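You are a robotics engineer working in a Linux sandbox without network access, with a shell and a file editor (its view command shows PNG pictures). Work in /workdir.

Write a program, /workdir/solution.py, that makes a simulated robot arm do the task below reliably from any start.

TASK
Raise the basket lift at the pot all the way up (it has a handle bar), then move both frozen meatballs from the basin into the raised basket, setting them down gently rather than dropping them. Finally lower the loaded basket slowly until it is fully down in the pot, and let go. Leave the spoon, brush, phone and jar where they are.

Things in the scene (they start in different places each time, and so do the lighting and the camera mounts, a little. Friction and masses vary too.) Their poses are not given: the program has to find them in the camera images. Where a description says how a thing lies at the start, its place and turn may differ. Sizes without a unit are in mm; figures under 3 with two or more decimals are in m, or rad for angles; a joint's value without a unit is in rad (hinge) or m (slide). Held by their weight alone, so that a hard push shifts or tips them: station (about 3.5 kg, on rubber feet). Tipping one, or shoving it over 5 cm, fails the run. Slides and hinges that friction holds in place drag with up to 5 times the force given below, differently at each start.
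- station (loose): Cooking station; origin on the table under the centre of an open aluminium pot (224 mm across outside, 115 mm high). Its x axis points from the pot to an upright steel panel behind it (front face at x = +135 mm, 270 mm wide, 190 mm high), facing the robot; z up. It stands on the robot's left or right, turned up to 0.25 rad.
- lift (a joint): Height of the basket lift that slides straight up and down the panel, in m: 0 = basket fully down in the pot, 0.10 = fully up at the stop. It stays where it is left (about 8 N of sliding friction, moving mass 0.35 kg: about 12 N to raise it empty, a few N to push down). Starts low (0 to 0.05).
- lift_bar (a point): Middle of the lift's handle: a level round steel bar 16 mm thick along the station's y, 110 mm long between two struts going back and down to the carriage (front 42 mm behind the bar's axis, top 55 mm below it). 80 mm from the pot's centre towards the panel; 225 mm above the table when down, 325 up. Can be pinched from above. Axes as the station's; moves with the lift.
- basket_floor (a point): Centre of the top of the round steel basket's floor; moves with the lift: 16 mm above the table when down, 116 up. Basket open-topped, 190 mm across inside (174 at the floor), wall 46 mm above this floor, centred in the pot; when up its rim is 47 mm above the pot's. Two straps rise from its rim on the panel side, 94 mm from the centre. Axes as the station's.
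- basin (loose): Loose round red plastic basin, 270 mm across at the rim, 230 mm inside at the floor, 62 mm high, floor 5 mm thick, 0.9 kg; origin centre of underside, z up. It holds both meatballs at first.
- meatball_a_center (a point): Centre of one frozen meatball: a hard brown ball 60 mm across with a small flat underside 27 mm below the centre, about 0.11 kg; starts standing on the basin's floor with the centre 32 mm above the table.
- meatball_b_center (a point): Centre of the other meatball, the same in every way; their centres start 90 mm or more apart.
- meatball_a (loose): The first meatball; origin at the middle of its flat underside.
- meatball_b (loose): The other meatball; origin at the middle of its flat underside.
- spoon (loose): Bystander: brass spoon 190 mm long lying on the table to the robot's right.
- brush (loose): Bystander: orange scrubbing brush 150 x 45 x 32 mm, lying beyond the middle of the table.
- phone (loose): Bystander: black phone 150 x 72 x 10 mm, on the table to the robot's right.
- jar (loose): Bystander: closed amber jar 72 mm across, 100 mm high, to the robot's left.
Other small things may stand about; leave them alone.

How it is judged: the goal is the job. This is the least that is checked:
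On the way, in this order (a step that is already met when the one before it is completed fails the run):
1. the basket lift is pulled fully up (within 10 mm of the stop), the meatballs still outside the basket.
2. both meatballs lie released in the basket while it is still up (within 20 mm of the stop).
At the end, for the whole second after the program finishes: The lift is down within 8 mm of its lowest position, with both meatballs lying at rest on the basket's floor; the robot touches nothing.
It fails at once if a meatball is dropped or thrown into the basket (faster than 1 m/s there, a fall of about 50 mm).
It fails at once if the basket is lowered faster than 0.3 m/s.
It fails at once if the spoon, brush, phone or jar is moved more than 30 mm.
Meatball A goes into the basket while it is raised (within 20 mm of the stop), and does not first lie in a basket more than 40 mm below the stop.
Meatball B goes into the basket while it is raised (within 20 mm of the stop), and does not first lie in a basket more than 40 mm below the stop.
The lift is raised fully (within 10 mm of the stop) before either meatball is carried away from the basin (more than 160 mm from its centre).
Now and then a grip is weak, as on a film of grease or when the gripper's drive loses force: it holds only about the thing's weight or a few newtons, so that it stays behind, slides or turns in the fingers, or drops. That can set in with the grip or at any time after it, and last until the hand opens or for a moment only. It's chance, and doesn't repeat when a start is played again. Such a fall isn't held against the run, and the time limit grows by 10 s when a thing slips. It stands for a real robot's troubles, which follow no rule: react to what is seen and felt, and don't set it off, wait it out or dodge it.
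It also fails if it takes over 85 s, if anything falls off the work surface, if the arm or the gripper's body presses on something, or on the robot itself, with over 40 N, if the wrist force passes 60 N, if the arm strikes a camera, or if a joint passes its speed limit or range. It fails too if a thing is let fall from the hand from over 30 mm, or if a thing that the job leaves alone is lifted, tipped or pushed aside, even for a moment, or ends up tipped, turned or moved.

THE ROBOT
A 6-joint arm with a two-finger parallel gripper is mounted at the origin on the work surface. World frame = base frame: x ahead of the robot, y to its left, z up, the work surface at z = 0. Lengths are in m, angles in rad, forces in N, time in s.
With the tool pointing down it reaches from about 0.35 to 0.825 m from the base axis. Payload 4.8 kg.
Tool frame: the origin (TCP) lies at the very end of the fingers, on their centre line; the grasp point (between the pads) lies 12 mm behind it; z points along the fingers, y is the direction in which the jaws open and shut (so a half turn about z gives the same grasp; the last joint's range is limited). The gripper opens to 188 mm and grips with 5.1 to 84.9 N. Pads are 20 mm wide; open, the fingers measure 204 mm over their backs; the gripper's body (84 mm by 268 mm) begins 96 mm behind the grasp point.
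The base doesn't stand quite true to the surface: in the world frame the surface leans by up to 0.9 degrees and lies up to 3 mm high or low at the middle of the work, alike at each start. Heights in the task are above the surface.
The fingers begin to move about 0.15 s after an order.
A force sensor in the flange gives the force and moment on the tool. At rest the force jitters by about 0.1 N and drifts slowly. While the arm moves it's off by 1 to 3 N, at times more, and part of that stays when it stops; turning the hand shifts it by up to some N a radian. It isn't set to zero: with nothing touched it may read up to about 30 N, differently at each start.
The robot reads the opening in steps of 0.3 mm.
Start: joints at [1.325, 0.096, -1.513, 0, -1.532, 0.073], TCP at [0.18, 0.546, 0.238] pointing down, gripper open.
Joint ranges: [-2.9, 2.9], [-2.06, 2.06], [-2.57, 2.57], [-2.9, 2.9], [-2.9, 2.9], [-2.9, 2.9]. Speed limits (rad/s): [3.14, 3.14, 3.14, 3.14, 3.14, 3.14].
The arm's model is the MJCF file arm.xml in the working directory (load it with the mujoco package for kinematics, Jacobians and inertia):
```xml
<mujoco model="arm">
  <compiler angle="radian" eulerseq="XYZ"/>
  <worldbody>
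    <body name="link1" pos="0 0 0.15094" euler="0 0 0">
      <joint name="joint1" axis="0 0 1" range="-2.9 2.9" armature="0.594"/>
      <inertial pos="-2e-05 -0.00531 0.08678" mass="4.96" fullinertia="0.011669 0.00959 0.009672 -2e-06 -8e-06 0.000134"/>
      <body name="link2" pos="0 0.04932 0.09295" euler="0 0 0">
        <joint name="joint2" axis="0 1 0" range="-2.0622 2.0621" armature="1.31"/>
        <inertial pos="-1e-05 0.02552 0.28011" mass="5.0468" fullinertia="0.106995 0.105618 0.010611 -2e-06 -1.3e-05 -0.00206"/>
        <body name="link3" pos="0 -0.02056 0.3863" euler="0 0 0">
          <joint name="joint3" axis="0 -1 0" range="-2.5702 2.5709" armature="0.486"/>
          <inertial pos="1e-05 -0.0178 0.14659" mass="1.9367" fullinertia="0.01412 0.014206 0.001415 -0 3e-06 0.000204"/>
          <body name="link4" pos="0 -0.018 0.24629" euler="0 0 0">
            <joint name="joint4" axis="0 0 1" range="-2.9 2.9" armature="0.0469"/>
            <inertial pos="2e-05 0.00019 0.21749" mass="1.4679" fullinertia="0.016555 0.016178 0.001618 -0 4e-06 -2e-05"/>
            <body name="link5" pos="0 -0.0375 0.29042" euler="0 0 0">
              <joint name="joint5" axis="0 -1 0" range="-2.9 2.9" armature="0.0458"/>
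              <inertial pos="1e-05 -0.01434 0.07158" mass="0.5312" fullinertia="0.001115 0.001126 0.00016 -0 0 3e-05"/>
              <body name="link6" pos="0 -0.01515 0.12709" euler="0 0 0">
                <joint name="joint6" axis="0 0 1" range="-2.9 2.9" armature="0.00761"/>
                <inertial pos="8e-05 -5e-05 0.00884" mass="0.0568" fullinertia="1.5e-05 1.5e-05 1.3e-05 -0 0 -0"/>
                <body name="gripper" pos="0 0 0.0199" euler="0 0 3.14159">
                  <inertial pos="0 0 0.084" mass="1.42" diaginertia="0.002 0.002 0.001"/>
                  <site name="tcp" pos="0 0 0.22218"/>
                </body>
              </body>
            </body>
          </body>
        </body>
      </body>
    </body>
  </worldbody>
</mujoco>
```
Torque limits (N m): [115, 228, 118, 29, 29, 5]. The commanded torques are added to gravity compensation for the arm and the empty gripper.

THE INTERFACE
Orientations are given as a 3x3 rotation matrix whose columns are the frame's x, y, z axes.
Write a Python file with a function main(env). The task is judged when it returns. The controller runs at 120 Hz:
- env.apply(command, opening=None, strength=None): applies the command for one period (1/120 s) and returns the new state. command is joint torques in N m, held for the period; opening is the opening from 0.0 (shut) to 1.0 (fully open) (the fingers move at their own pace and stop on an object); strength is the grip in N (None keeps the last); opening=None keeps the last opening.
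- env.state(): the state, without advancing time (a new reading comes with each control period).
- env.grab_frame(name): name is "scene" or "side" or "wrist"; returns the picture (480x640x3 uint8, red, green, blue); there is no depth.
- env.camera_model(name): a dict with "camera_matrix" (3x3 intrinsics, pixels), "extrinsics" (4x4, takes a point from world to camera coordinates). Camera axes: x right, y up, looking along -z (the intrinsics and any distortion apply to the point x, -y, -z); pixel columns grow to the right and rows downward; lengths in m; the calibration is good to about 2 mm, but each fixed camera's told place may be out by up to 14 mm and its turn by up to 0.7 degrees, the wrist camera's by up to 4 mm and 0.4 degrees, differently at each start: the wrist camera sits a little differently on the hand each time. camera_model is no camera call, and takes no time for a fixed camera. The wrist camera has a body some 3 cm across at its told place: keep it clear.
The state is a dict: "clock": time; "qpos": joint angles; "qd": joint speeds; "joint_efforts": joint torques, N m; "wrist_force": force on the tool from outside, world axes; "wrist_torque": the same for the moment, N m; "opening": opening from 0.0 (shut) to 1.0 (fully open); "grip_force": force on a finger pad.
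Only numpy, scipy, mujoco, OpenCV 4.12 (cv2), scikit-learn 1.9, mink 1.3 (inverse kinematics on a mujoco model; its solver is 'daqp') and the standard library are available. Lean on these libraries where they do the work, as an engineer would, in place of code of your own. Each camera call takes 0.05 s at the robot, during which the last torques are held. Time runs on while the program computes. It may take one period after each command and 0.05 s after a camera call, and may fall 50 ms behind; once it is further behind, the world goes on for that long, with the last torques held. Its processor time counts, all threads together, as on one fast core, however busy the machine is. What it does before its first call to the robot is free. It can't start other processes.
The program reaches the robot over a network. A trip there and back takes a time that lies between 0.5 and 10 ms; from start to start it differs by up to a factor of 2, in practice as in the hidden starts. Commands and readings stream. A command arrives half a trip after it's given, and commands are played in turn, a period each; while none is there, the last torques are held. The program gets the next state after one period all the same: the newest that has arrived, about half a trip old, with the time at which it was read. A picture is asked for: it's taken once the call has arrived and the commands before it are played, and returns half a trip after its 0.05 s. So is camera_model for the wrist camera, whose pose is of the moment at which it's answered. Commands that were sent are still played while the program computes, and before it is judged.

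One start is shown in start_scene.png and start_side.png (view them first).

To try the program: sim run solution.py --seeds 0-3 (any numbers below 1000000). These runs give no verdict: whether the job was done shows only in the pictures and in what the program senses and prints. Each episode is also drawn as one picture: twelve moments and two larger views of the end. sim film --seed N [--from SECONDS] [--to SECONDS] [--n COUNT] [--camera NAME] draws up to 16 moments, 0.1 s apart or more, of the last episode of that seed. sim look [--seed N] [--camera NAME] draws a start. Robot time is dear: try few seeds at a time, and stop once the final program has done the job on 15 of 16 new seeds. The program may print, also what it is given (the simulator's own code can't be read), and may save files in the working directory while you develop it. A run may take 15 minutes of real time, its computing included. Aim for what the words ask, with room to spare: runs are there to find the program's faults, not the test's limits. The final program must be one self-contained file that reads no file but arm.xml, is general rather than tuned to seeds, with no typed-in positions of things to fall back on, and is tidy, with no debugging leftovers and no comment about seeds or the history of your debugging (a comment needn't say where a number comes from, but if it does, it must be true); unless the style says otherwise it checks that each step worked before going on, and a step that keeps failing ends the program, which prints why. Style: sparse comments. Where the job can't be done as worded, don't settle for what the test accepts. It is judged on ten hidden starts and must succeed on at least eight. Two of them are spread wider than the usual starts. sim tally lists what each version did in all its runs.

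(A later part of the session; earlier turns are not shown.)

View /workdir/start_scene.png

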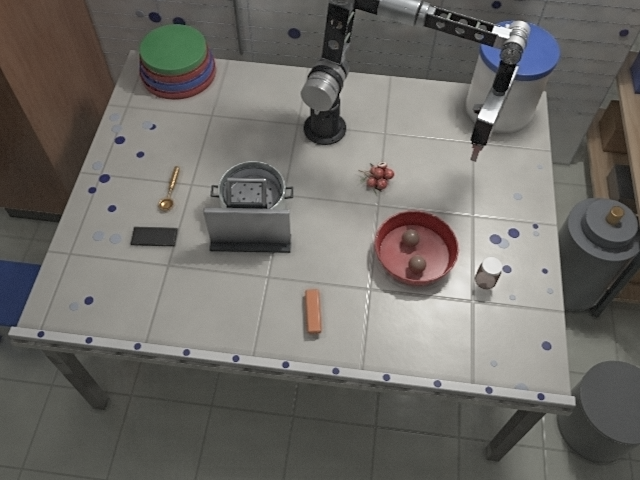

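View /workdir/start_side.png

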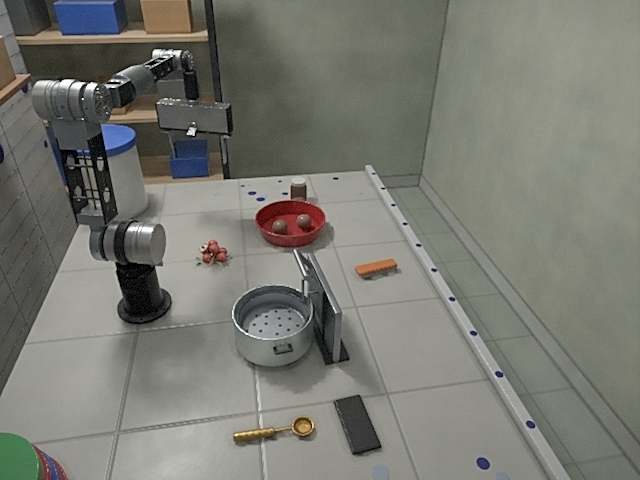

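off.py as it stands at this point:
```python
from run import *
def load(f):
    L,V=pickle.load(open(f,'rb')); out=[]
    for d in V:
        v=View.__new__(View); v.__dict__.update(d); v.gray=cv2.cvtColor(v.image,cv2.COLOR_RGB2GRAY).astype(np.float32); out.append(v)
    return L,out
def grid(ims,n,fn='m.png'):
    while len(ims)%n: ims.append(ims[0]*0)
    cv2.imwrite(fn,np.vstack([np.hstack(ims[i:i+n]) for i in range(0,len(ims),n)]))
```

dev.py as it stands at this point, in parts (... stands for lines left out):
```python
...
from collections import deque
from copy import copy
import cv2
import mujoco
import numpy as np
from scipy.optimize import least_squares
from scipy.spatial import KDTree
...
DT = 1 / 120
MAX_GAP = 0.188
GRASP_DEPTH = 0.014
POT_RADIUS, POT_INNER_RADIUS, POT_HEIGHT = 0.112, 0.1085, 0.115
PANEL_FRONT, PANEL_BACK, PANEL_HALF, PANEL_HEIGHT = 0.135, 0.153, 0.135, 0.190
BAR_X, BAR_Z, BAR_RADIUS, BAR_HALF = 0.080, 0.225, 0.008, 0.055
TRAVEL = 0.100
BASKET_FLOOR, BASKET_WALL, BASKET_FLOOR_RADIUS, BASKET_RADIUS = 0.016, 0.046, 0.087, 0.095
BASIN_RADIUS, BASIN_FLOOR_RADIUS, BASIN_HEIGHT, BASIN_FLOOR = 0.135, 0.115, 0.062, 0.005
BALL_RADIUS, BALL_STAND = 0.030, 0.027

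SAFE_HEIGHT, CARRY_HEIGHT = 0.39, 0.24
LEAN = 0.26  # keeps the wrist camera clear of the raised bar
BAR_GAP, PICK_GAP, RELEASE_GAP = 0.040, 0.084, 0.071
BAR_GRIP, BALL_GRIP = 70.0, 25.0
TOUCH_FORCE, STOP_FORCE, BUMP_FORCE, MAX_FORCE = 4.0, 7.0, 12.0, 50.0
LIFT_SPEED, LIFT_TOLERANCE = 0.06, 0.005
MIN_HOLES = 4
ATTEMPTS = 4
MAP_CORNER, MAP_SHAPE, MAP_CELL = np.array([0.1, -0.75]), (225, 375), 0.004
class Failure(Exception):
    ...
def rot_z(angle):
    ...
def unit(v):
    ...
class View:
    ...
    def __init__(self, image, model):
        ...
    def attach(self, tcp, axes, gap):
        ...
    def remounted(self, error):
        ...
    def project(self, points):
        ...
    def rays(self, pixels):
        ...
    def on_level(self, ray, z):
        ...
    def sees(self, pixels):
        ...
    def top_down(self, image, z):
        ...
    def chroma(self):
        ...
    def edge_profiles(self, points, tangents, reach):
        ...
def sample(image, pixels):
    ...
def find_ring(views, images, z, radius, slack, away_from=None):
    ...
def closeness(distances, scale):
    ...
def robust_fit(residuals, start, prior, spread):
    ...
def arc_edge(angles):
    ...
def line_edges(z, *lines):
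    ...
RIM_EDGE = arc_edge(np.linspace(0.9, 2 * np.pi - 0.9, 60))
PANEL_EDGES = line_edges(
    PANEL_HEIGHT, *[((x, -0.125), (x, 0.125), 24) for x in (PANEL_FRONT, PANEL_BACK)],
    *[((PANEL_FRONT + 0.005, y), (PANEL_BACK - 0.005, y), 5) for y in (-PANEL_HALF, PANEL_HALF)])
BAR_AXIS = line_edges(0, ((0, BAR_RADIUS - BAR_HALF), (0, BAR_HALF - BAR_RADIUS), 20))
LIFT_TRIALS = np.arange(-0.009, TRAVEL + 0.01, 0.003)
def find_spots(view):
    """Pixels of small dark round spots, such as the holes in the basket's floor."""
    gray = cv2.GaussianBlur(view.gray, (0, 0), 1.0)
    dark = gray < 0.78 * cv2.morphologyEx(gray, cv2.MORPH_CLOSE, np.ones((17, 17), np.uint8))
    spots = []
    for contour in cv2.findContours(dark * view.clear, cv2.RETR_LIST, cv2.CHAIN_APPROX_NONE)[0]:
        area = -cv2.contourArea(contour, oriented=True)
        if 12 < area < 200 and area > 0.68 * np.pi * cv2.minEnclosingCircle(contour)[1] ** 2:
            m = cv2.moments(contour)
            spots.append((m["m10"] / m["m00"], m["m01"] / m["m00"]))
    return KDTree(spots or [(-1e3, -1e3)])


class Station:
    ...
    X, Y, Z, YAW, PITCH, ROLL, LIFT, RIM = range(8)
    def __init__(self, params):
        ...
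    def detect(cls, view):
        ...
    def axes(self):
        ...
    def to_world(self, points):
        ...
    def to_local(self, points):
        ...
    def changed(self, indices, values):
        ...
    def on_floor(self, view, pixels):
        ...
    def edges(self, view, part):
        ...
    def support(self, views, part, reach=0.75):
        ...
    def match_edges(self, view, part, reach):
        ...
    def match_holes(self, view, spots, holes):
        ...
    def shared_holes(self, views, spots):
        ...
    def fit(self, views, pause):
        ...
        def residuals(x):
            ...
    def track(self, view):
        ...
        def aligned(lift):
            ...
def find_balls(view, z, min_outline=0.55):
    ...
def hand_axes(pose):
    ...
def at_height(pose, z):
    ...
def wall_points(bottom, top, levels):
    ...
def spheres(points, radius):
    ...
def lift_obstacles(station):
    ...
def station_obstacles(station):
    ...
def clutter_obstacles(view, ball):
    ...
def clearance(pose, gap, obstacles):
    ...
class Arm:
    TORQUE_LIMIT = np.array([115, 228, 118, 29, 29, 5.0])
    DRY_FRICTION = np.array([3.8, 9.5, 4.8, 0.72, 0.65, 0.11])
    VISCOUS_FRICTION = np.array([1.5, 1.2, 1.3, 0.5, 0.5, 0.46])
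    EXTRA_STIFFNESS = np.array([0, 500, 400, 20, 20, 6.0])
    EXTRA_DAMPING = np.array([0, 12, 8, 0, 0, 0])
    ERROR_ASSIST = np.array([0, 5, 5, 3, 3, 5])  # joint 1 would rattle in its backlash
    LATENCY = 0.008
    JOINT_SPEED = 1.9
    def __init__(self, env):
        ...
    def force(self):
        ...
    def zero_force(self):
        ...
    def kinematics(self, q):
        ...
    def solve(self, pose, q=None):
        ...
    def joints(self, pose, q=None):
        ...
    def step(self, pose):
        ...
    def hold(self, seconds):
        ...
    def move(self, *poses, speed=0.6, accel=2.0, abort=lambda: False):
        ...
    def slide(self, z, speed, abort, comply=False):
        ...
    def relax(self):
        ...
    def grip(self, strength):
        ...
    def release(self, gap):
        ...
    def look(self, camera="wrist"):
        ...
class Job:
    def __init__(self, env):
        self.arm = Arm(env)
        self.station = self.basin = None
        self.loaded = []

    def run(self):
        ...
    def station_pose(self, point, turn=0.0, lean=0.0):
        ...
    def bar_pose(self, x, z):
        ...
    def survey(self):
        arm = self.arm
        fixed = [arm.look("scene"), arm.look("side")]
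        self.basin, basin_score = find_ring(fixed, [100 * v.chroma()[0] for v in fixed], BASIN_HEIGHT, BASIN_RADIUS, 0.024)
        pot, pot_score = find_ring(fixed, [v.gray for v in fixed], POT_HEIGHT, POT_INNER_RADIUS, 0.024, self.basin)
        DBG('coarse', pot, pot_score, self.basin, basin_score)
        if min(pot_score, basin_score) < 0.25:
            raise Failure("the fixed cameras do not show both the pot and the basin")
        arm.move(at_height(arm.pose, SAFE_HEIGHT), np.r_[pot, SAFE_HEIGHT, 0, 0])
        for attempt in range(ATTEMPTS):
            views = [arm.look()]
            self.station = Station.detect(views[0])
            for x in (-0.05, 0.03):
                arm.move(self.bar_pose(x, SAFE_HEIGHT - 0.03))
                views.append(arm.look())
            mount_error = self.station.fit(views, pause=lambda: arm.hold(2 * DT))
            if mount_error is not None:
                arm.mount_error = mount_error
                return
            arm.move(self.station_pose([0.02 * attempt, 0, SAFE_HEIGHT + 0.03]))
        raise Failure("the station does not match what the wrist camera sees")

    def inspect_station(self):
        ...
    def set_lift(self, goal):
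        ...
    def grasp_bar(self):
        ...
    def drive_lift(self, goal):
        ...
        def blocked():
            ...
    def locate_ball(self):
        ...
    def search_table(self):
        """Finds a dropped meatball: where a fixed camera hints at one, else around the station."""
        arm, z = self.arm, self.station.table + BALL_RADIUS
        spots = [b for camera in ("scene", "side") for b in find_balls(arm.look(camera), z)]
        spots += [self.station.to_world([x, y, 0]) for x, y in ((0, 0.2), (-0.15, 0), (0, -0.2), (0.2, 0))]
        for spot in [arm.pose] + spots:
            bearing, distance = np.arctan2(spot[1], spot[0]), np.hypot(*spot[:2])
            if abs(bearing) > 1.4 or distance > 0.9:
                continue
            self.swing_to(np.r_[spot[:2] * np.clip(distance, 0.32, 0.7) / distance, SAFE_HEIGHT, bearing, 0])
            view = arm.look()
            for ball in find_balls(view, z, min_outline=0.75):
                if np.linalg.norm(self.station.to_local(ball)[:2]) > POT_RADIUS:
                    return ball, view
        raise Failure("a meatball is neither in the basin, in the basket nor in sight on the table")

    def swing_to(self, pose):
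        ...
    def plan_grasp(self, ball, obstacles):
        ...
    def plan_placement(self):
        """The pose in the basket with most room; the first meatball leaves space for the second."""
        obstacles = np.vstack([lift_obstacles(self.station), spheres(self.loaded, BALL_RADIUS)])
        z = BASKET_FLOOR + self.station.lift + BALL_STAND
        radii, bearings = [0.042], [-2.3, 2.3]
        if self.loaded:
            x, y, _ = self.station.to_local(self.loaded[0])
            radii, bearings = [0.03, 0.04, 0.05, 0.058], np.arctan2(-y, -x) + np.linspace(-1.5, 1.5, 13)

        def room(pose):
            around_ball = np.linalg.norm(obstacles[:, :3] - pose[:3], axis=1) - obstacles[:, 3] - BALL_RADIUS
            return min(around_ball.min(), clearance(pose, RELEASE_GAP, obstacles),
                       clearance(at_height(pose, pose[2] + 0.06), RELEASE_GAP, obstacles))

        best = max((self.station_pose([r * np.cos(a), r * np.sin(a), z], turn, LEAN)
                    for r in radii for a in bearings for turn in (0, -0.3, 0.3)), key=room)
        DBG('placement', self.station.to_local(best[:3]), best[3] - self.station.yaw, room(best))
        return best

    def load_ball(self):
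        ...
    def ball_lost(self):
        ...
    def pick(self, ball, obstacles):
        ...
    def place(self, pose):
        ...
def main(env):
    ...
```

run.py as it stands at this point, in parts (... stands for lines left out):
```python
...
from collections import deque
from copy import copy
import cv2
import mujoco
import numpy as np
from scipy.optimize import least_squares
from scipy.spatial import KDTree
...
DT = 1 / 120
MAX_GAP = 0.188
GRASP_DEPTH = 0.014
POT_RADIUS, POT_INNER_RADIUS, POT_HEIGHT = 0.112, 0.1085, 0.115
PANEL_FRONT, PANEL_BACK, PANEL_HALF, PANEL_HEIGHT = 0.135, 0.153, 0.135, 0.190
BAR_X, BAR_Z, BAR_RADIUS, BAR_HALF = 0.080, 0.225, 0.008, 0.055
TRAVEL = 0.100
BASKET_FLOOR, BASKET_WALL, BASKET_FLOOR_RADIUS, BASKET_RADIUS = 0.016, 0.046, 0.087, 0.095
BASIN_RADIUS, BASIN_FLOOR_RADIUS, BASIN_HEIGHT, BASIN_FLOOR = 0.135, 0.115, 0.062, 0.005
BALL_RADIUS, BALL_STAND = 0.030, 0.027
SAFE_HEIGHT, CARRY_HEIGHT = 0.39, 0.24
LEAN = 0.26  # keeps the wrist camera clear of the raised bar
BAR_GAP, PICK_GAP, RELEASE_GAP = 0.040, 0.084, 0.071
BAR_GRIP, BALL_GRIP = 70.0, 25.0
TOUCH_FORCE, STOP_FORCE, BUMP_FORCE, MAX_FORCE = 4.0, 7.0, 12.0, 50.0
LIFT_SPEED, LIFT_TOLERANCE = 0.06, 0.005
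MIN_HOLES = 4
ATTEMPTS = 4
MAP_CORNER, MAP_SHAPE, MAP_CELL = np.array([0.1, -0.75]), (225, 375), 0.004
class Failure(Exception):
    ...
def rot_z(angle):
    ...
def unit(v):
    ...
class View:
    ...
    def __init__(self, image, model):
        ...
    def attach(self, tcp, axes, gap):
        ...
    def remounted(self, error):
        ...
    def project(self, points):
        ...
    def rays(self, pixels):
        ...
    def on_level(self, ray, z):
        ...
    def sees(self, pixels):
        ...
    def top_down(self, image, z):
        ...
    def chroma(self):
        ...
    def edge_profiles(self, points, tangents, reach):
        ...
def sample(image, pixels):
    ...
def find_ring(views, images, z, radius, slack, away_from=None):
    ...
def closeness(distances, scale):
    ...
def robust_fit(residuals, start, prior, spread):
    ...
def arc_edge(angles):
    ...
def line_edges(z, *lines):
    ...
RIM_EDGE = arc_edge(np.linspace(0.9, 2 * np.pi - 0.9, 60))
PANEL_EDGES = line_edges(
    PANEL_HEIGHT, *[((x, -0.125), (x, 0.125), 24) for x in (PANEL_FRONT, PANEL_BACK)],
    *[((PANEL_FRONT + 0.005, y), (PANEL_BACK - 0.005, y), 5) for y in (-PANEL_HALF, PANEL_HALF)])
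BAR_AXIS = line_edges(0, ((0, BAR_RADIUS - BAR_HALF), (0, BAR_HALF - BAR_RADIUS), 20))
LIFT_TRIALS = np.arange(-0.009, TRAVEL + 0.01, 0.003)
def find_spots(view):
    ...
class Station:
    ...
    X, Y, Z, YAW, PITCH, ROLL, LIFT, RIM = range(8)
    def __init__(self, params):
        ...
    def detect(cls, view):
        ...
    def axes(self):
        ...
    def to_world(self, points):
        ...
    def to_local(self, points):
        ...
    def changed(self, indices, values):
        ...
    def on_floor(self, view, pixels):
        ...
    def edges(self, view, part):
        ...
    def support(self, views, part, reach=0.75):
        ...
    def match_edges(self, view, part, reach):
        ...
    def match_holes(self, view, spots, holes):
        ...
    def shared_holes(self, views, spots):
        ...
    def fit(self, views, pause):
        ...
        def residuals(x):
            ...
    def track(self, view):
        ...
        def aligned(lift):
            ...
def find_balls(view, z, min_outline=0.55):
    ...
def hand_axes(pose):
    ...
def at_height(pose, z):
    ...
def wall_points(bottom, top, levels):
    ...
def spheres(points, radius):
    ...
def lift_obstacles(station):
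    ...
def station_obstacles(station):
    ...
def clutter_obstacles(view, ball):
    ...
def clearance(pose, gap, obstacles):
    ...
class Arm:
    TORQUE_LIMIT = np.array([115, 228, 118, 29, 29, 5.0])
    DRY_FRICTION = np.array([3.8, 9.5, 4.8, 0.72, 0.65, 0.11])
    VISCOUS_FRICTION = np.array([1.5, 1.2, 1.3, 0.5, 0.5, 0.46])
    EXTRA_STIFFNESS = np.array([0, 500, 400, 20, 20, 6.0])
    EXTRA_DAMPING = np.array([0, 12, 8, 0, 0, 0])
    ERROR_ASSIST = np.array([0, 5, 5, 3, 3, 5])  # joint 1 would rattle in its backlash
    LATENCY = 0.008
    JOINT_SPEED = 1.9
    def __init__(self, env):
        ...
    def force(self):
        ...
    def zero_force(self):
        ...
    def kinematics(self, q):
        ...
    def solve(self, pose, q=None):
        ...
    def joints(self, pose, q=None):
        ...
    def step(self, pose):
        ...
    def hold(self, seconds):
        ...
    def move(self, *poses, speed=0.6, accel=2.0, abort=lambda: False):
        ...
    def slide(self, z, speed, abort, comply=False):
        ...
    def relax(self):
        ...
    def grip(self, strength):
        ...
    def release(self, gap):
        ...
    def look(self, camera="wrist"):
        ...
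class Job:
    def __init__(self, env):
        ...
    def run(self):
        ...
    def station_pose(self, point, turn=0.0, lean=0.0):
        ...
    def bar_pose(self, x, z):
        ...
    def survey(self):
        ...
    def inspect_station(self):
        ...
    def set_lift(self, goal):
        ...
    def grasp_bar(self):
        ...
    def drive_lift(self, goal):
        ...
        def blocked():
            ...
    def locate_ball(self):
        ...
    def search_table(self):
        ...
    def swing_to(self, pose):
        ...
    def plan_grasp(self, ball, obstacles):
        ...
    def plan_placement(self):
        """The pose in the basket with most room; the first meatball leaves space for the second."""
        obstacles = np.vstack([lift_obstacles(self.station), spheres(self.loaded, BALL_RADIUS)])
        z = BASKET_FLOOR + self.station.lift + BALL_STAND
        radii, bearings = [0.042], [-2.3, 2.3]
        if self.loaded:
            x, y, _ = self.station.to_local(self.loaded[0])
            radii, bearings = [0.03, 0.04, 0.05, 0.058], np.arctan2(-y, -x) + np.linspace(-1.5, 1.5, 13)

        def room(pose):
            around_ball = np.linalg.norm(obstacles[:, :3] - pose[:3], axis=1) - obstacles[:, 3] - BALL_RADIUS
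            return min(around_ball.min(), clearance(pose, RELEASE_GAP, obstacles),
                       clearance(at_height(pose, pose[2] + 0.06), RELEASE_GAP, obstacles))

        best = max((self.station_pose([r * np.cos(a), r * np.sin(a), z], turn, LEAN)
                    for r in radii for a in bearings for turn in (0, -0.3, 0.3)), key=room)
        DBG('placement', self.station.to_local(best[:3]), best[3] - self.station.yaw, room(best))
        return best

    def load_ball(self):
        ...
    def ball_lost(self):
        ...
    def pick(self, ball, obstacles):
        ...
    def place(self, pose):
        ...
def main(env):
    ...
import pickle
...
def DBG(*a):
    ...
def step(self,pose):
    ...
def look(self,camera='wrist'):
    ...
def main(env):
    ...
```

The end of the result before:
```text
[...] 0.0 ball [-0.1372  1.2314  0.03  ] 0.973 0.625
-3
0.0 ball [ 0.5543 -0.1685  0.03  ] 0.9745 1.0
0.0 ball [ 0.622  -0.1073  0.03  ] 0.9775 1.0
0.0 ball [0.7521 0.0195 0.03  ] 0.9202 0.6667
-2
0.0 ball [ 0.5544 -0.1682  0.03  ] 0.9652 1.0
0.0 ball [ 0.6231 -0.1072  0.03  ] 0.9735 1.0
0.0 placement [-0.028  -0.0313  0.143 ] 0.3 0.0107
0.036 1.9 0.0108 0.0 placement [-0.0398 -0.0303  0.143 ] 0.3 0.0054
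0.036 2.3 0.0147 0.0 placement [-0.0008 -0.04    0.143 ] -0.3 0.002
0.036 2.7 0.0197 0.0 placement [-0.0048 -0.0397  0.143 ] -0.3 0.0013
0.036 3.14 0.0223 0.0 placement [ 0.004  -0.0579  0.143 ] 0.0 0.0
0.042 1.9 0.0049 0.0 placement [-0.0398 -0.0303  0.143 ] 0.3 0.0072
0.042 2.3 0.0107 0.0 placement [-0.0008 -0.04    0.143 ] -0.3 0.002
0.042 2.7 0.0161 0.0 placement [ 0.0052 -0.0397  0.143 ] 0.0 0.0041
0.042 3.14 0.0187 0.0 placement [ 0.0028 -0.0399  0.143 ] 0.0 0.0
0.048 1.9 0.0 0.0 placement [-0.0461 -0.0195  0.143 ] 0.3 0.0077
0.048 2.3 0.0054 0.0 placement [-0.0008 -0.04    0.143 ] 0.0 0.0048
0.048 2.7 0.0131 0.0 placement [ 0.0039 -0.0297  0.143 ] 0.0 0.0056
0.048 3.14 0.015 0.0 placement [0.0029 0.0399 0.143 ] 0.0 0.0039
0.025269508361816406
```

```bash
cd /workdir; cat > ed.py <<'E'
s=open('dev.py').read()
def rep(a,b):
    global s
    assert a in s,a
    s=s.replace(a,b)
def between(a,b,new):
    global s
    i=s.index(a); j=s.index(b,i); s=s[:i]+new+s[j:]
def save():
    open('dev.py','w').write(s); open('run.py','w').write(s+open('wrap.txt').read())
E
python - <<'E'
from ed import *
rep("LEAN = 0.26","LEAN = 0.33")
rep("for turn in (0, -0.3, 0.3)","for turn in (0, -0.25, 0.25, -0.5, 0.5)")
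rep("[0.03, 0.04, 0.05, 0.058]","[0.028, 0.036, 0.044, 0.051, 0.058]")
between('        spots = [b for camera','        spots +=','''        spots = []
        for camera, first in self.first_views.items():
            view = arm.look(camera)
            change = cv2.blur(np.abs(view.gray - first.gray), (7, 7))
            spots += [b for b in find_balls(view, z) if sample(change, view.project(b)[None, None]) > 15]
''')
rep("for spot in [arm.pose] + spots:","for spot in spots + [self.basin]:")
rep("min_outline=0.75","min_outline=0.85")
rep('''        fixed = [arm.look("scene"), arm.look("side")]
''','''        self.first_views = {camera: arm.look(camera) for camera in ("scene", "side")}
        fixed = self.first_views.values()
''')
rep("self.station = self.basin = None","self.station = self.basin = self.first_views = None")
save()
E
cat > t5.py <<'E'
from off import *
import time
j=Job.__new__(Job); j.station=Station(np.array([0,0,0,0,0,0,.1,.108])); j.loaded=[]
for r in (.036,.042,.048):
  for a in (1.2,1.5,1.9,2.3,2.5,2.7):
    j.loaded=[np.array([r*np.cos(a),r*np.sin(a),.143])]; t=time.time(); print(r,a,max(clearance(np.r_[j.loaded[0],u,LEAN],RELEASE_GAP,lift_obstacles(j.station)) for u in (-.5,-.25,0,.25,.5)).round(4),end=' '); j.plan_placement()
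print(time.time()-t)
E
python t5.py
```

```text
0.036 1.2 0.0074 0.0 placement [-0.0396 -0.0191  0.143 ] 0.5 0.0141
0.036 1.5 0.0087 0.0 placement [-0.0322 -0.03    0.143 ] 0.5 0.0114
0.036 1.9 0.0115 0.0 placement [-0.0406 -0.0309  0.143 ] 0.5 0.0095
0.036 2.3 0.0146 0.0 placement [-0.0007 -0.036   0.143 ] -0.5 0.007
0.036 2.5 0.0176 0.0 placement [ 0.0064 -0.0354  0.143 ] -0.25 0.0057
0.036 2.7 0.0193 0.0 placement [ 0.0133 -0.0334  0.143 ] 0.0 0.0037
0.042 1.2 0.0023 0.0 placement [-0.0275 -0.0232  0.143 ] 0.5 0.0156
0.042 1.5 0.0044 0.0 placement [-0.0386 -0.0211  0.143 ] 0.5 0.0149
0.042 1.9 0.0076 0.0 placement [-0.0406 -0.0309  0.143 ] 0.5 0.0095
0.042 2.3 0.0114 0.0 placement [-0.0007 -0.036   0.143 ] -0.5 0.008
0.042 2.5 0.0137 0.0 placement [-0.0025 -0.0359  0.143 ] -0.5 0.0079
0.042 2.7 0.0151 0.0 placement [ 0.0133 -0.0334  0.143 ] 0.0 0.0073
0.048 1.2 0.0 0.0 placement [-0.0324 -0.0157  0.143 ] 0.5 0.0183
0.048 1.5 0.0001 0.0 placement [-0.0263 -0.0245  0.143 ] 0.5 0.016
0.048 1.9 0.002 0.0 placement [-0.047  -0.0199  0.143 ] 0.5 0.0105
0.048 2.3 0.0087 0.0 placement [-0.0006 -0.028   0.143 ] -0.5 0.0096
0.048 2.5 0.0113 0.0 placement [ 0.005  -0.0276  0.143 ] -0.25 0.0095
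0.048 2.7 0.0124 0.0 placement [ 0.0104 -0.026   0.143 ] 0.0 0.0109
0.05640101432800293
```

```bash
cd /workdir; python - <<'E'
from ed import *
rep("[0.042], [-2.3, 2.3]","[0.047], [-2.6, 2.6]")
save()
E
sim run run.py --seeds 2-4
```

```text
seed 2: ran (43.96 s, 0.24 s of it while the program computed)
  peaks (forces smoothed over 0.04 s; joint_speed as a share of its limit): {'wrist_N': 25.9, 'joint_speed': 0.62}
  printed:
    0.6 coarse [ 0.508 -0.286] 0.6584 [0.524 0.306] 0.792
    6.8 fit [ 0.4961 -0.3005 -0.0002 -0.2049  0.0205 -0.0058  0.0332  0.1079] [ 0.0017 -0.0039  0.0002  0.0037 -0.0049  0.0013] 16 18 [0.9791 0.9129 0.6627]
    8.9 bar 0.0142 [-2.9132  0.0171 -0.3732]
    9.8 track [ 0.4963 -0.2996 -0.2052  0.0628] 17
    10.6 track [ 0.4958 -0.2994 -0.2055  0.0969] 18
    11.0 stop False -0.0 -0.0003 [ -2.6429   1.9019 -23.4738] 16.3257 0.0142
    12.7 track [ 0.4952 -0.3    -0.2052  0.0994] 18
    12.7 placement [-0.0403  0.0242  0.1424] -0.5 0.0128
    14.7 basin [0.52 0.29] 0.912
    14.7 ball [0.4901 0.2592 0.0318] 0.9497 1.0
    14.7 ball [0.5519 0.321  0.0318] 0.9484 1.0
    14.7 grasp [0.4901 0.2592 0.0318 0.0948 0.33  ] 0.084 0.0244
    15.9 ball [0.4894 0.2601 0.0318] 0.9377 1.0
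    15.9 ball [0.5511 0.3223 0.0318] 0.9193 1.0
    17.8 gripped 0.0583 [ 0.0804 -0.1693 -0.8587] [-0.0004  0.0007  0.0006]
    21.4 touch False [ 0.0008 -0.0004  0.0038] [-0.6969  0.7147  4.0999] 0.0583
    23.5 track [ 0.4948 -0.2998 -0.2051  0.0992] 14
    23.5 ball [ 0.4642 -0.266   0.142 ] 0.937 1.0
    23.5 placement [ 0.0067 -0.0272  0.1422] -0.25 0.0106
    25.5 basin [0.52 0.29] 0.912
    25.5 ball [0.5519 0.3211 0.0318] 0.9424 1.0
    25.5 grasp [ 0.5519  0.3211  0.0318 -0.2051  0.33  ] 0.084 0.0224
    27.0 ball [0.5518 0.3227 0.0318] 0.9335 1.0
    28.8 gripped 0.0586 [-0.0929 -0.6012  0.9123] [-0.0005  0.0006  0.0008]
    32.6 touch False [ 0.0004 -0.0005  0.0056] [-1.5947  0.5616  4.6501] 0.0586
    34.7 track [ 0.4947 -0.2997 -0.2064  0.0984] 9
    34.7 ball [ 0.4643 -0.2665  0.1412] 0.9464 1.0
    34.7 ball [ 0.4994 -0.3269  0.1412] 0.9292 1.0
    37.7 bar 0.0142 [-2.5688 -0.818   0.3598]
    38.8 track [ 0.4962 -0.2995 -0.2047  0.0529] 9
    39.9 track [ 0.4968 -0.2996 -0.206   0.0059] 9
    40.5 stop False -0.0016 -0.0008 [-4.6948  0.964  13.9357] 6.7585 0.0142
    42.4 track [ 0.4959 -0.3006 -0.2048 -0.0009] 9
    42.4 ball [ 0.4641 -0.2685  0.0419] 0.9395 1.0
    42.4 ball [ 0.499  -0.3279  0.0419] 0.9317 1.0
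    Done: both meatballs are in the lowered basket.
    data/r_27797.pkl
seed 3: ran (46.36 s, 0.24 s of it while the program computed)
  peaks (forces smoothed over 0.04 s; joint_speed as a share of its limit): {'wrist_N': 25.48, 'joint_speed': 0.65}
  printed:
    0.6 coarse [0.564 0.178] 0.5461 [ 0.564 -0.21 ] 0.7904
    5.6 fit [ 0.5528  0.1969 -0.0031  0.0378  0.0338  0.0018  0.0365  0.1088] [ 0.0019 -0.0004 -0.0002  0.0025  0.0003  0.0002] 17 18 [0.9757 0.9662 0.6287]
    7.8 bar 0.0147 [-5.7746  4.7781  0.9178]
    8.6 track [0.5529 0.1972 0.0361 0.0625] 15
    9.3 track [0.5521 0.1974 0.0364 0.0952] 15
    10.1 stop False 0.0049 0.001 [ -3.0816   2.3328 -23.0711] 16.2252 0.0147
    11.8 track [0.5514 0.1973 0.0397 0.1028] 18
    11.8 placement [-0.0403  0.0242  0.1458] -0.5 0.0123
    13.4 basin [ 0.556 -0.202] 0.9296
    13.4 ball [ 0.5808 -0.1441  0.0289] 0.9706 1.0
    13.4 ball [ 0.5475 -0.255   0.0289] 0.9618 1.0
    13.4 grasp [ 0.5808 -0.1441  0.0289  1.0897  0.33  ] 0.084 0.0235
    15.4 ball [ 0.5815 -0.1464  0.0289] 0.9836 1.0
    17.4 gripped 0.0583 [-0.6432  0.1389  0.8901] [ 0.0009 -0.0001  0.001 ]
    22.3 touch False [ 0.0003  0.0002 -0.0031] [-1.0738  0.617   4.1799] 0.0583
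    24.4 track [0.5515 0.1972 0.0411 0.1033] 14
    24.4 ball [0.5149 0.2218 0.1432] 0.9174 1.0
    24.4 placement [ 0.0067 -0.0272  0.1463] -0.25 0.0114
    26.0 basin [ 0.556 -0.202] 0.932
    26.0 ball [ 0.5475 -0.2552  0.0289] 0.9643 1.0
    26.0 grasp [ 0.5475 -0.2552  0.0289  0.9411  0.33  ] 0.084 0.0222
    28.1 ball [ 0.5486 -0.2554  0.0289] 0.9601 1.0
    30.0 gripped 0.0583 [ 0.5522 -0.0067  0.882 ] [-0.0003 -0.0005  0.0009]
    34.6 touch False [ 0.0007  0.0001 -0.0041] [-0.7947  0.561   4.008 ] 0.0583
    36.7 track [0.5514 0.1972 0.0404 0.103 ] 10
    36.7 ball [0.515  0.2215 0.143 ] 0.9223 1.0
    36.7 ball [0.5652 0.1711 0.143 ] 0.9269 1.0
    40.3 bar 0.0147 [-4.0049  1.4969  3.5135]
    41.4 track [0.5528 0.1971 0.0361 0.0534] 8
    42.5 track [0.554  0.1969 0.0358 0.0044] 7
    42.8 stop False 0.0031 0.0006 [-7.2258 -1.4381 14.3812] 6.9809 0.0147
    44.8 track [0.5539 0.1964 0.0391 0.0035] 9
    44.8 ball [0.5645 0.1705 0.0435] 0.9226 1.0
    44.8 ball [0.5147 0.2208 0.0435] 0.9254 1.0
    Done: both meatballs are in the lowered basket.
    data/r_58913.pkl
seed 4: ran (49.02 s, 0.23 s of it while the program computed)
  peaks (forces smoothed over 0.04 s; joint_speed as a share of its limit): {'wrist_N': 27.3, 'joint_speed': 0.6}
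  printed:
    0.6 coarse [ 0.456 -0.23 ] 0.662 [0.436 0.25 ] 0.6125
    6.6 fit [ 0.4696 -0.2229 -0.0029 -0.2047  0.025  -0.0023  0.0488  0.1082] [ 0.0001  0.0002 -0.0002  0.0006 -0.0018 -0.0012] 18 18 [0.9798 0.8542 0.5809]
    8.8 bar 0.0142 [-3.4052 -1.4917 -0.7976]
    9.8 track [ 0.4691 -0.2226 -0.2049  0.0926] 18
    10.5 stop False 0.003 0.0019 [ -3.386  -0.479 -23.439] 16.0681 0.0142
    12.2 track [ 0.4689 -0.2224 -0.2063  0.1016] 18
    12.2 placement [-0.0403  0.0242  0.1446] -0.5 0.0126
    13.8 basin [0.452 0.254] 0.9081
    13.8 ball [0.4183 0.2175 0.0291] 0.9522 1.0
    13.8 ball [0.4784 0.2956 0.0291] 0.9369 1.0
    13.8 grasp [0.4183 0.2175 0.0291 0.0937 0.33  ] 0.084 0.0205
    15.1 ball [0.4207 0.2177 0.0291] 0.9686 1.0
    15.1 ball [0.481  0.2958 0.0291] 0.9641 1.0
    17.0 gripped 0.0583 [-0.6268  0.0762 -0.3362] [-0.0004  0.0007  0.0007]
    20.8 touch True [-0.0002 -0.0002 -0.0119] [ 0.8762 -0.5839 -0.3037] 0.0508
    23.0 track [ 0.4694 -0.2227 -0.2044  0.0613] 14
    23.0 ball [ 0.4307 -0.1874  0.1013] 0.8966 1.0
    25.8 bar 0.0142 [-3.195   0.5058 -0.7232]
    26.6 track [ 0.469  -0.2226 -0.2043  0.0934] 14
    27.3 stop False 0.002 0.0005 [ -2.7719   1.0765 -24.7392] 17.5612 0.0142
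    28.9 track [ 0.4689 -0.2224 -0.2057  0.1013] 15
    28.9 ball [ 0.4314 -0.1872  0.1414] 0.9048 1.0
    28.9 placement [ 0.0086 -0.0266  0.1443] 0.0 0.0134
    30.7 basin [0.452 0.254] 0.9075
    30.7 ball [0.4785 0.2955 0.0291] 0.9408 1.0
    30.7 grasp [0.4785 0.2955 0.0291 0.2443 0.33  ] 0.084 0.0206
    31.9 ball [0.4813 0.2958 0.0291] 0.9539 1.0
    33.8 gripped 0.0586 [ 0.2422 -0.233  -0.4916] [-0.0006  0.0008  0.0008]
    37.4 touch False [ 0.0003 -0.0011  0.0028] [-1.2007  0.9802  4.2609] 0.0586
    39.6 track [ 0.4686 -0.2224 -0.2048  0.1005] 11
    39.6 ball [ 0.4316 -0.1881  0.1405] 0.917 1.0
    39.6 ball [ 0.4736 -0.2517  0.1405] 0.8862 1.0
    42.9 bar 0.0139 [-3.3225 -0.3458  0.7629]
    44.0 track [ 0.4695 -0.223  -0.2032  0.0531] 9
    45.1 track [ 0.4702 -0.2234 -0.2043  0.0066] 9
    45.5 stop False 0.0004 -0.001 [-5.2791  0.7579 13.4959] 6.2762 0.0139
    47.4 track [ 0.4708 -0.223  -0.2058  0.0017] 11
    47.4 ball [ 0.4323 -0.1888  0.0418] 0.9073 1.0
    47.4 ball [ 0.4738 -0.2519  0.0418] 0.895 1.0
    Done: both meatballs are in the lowered basket.
    data/r_64281.pkl
seed 2 drawn, picture: /workdir/pics/film_11_2.png
seed 3 drawn, picture: /workdir/pics/film_11_3.png
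seed 4 drawn, picture: /workdir/pics/film_11_4.png
3 run
```

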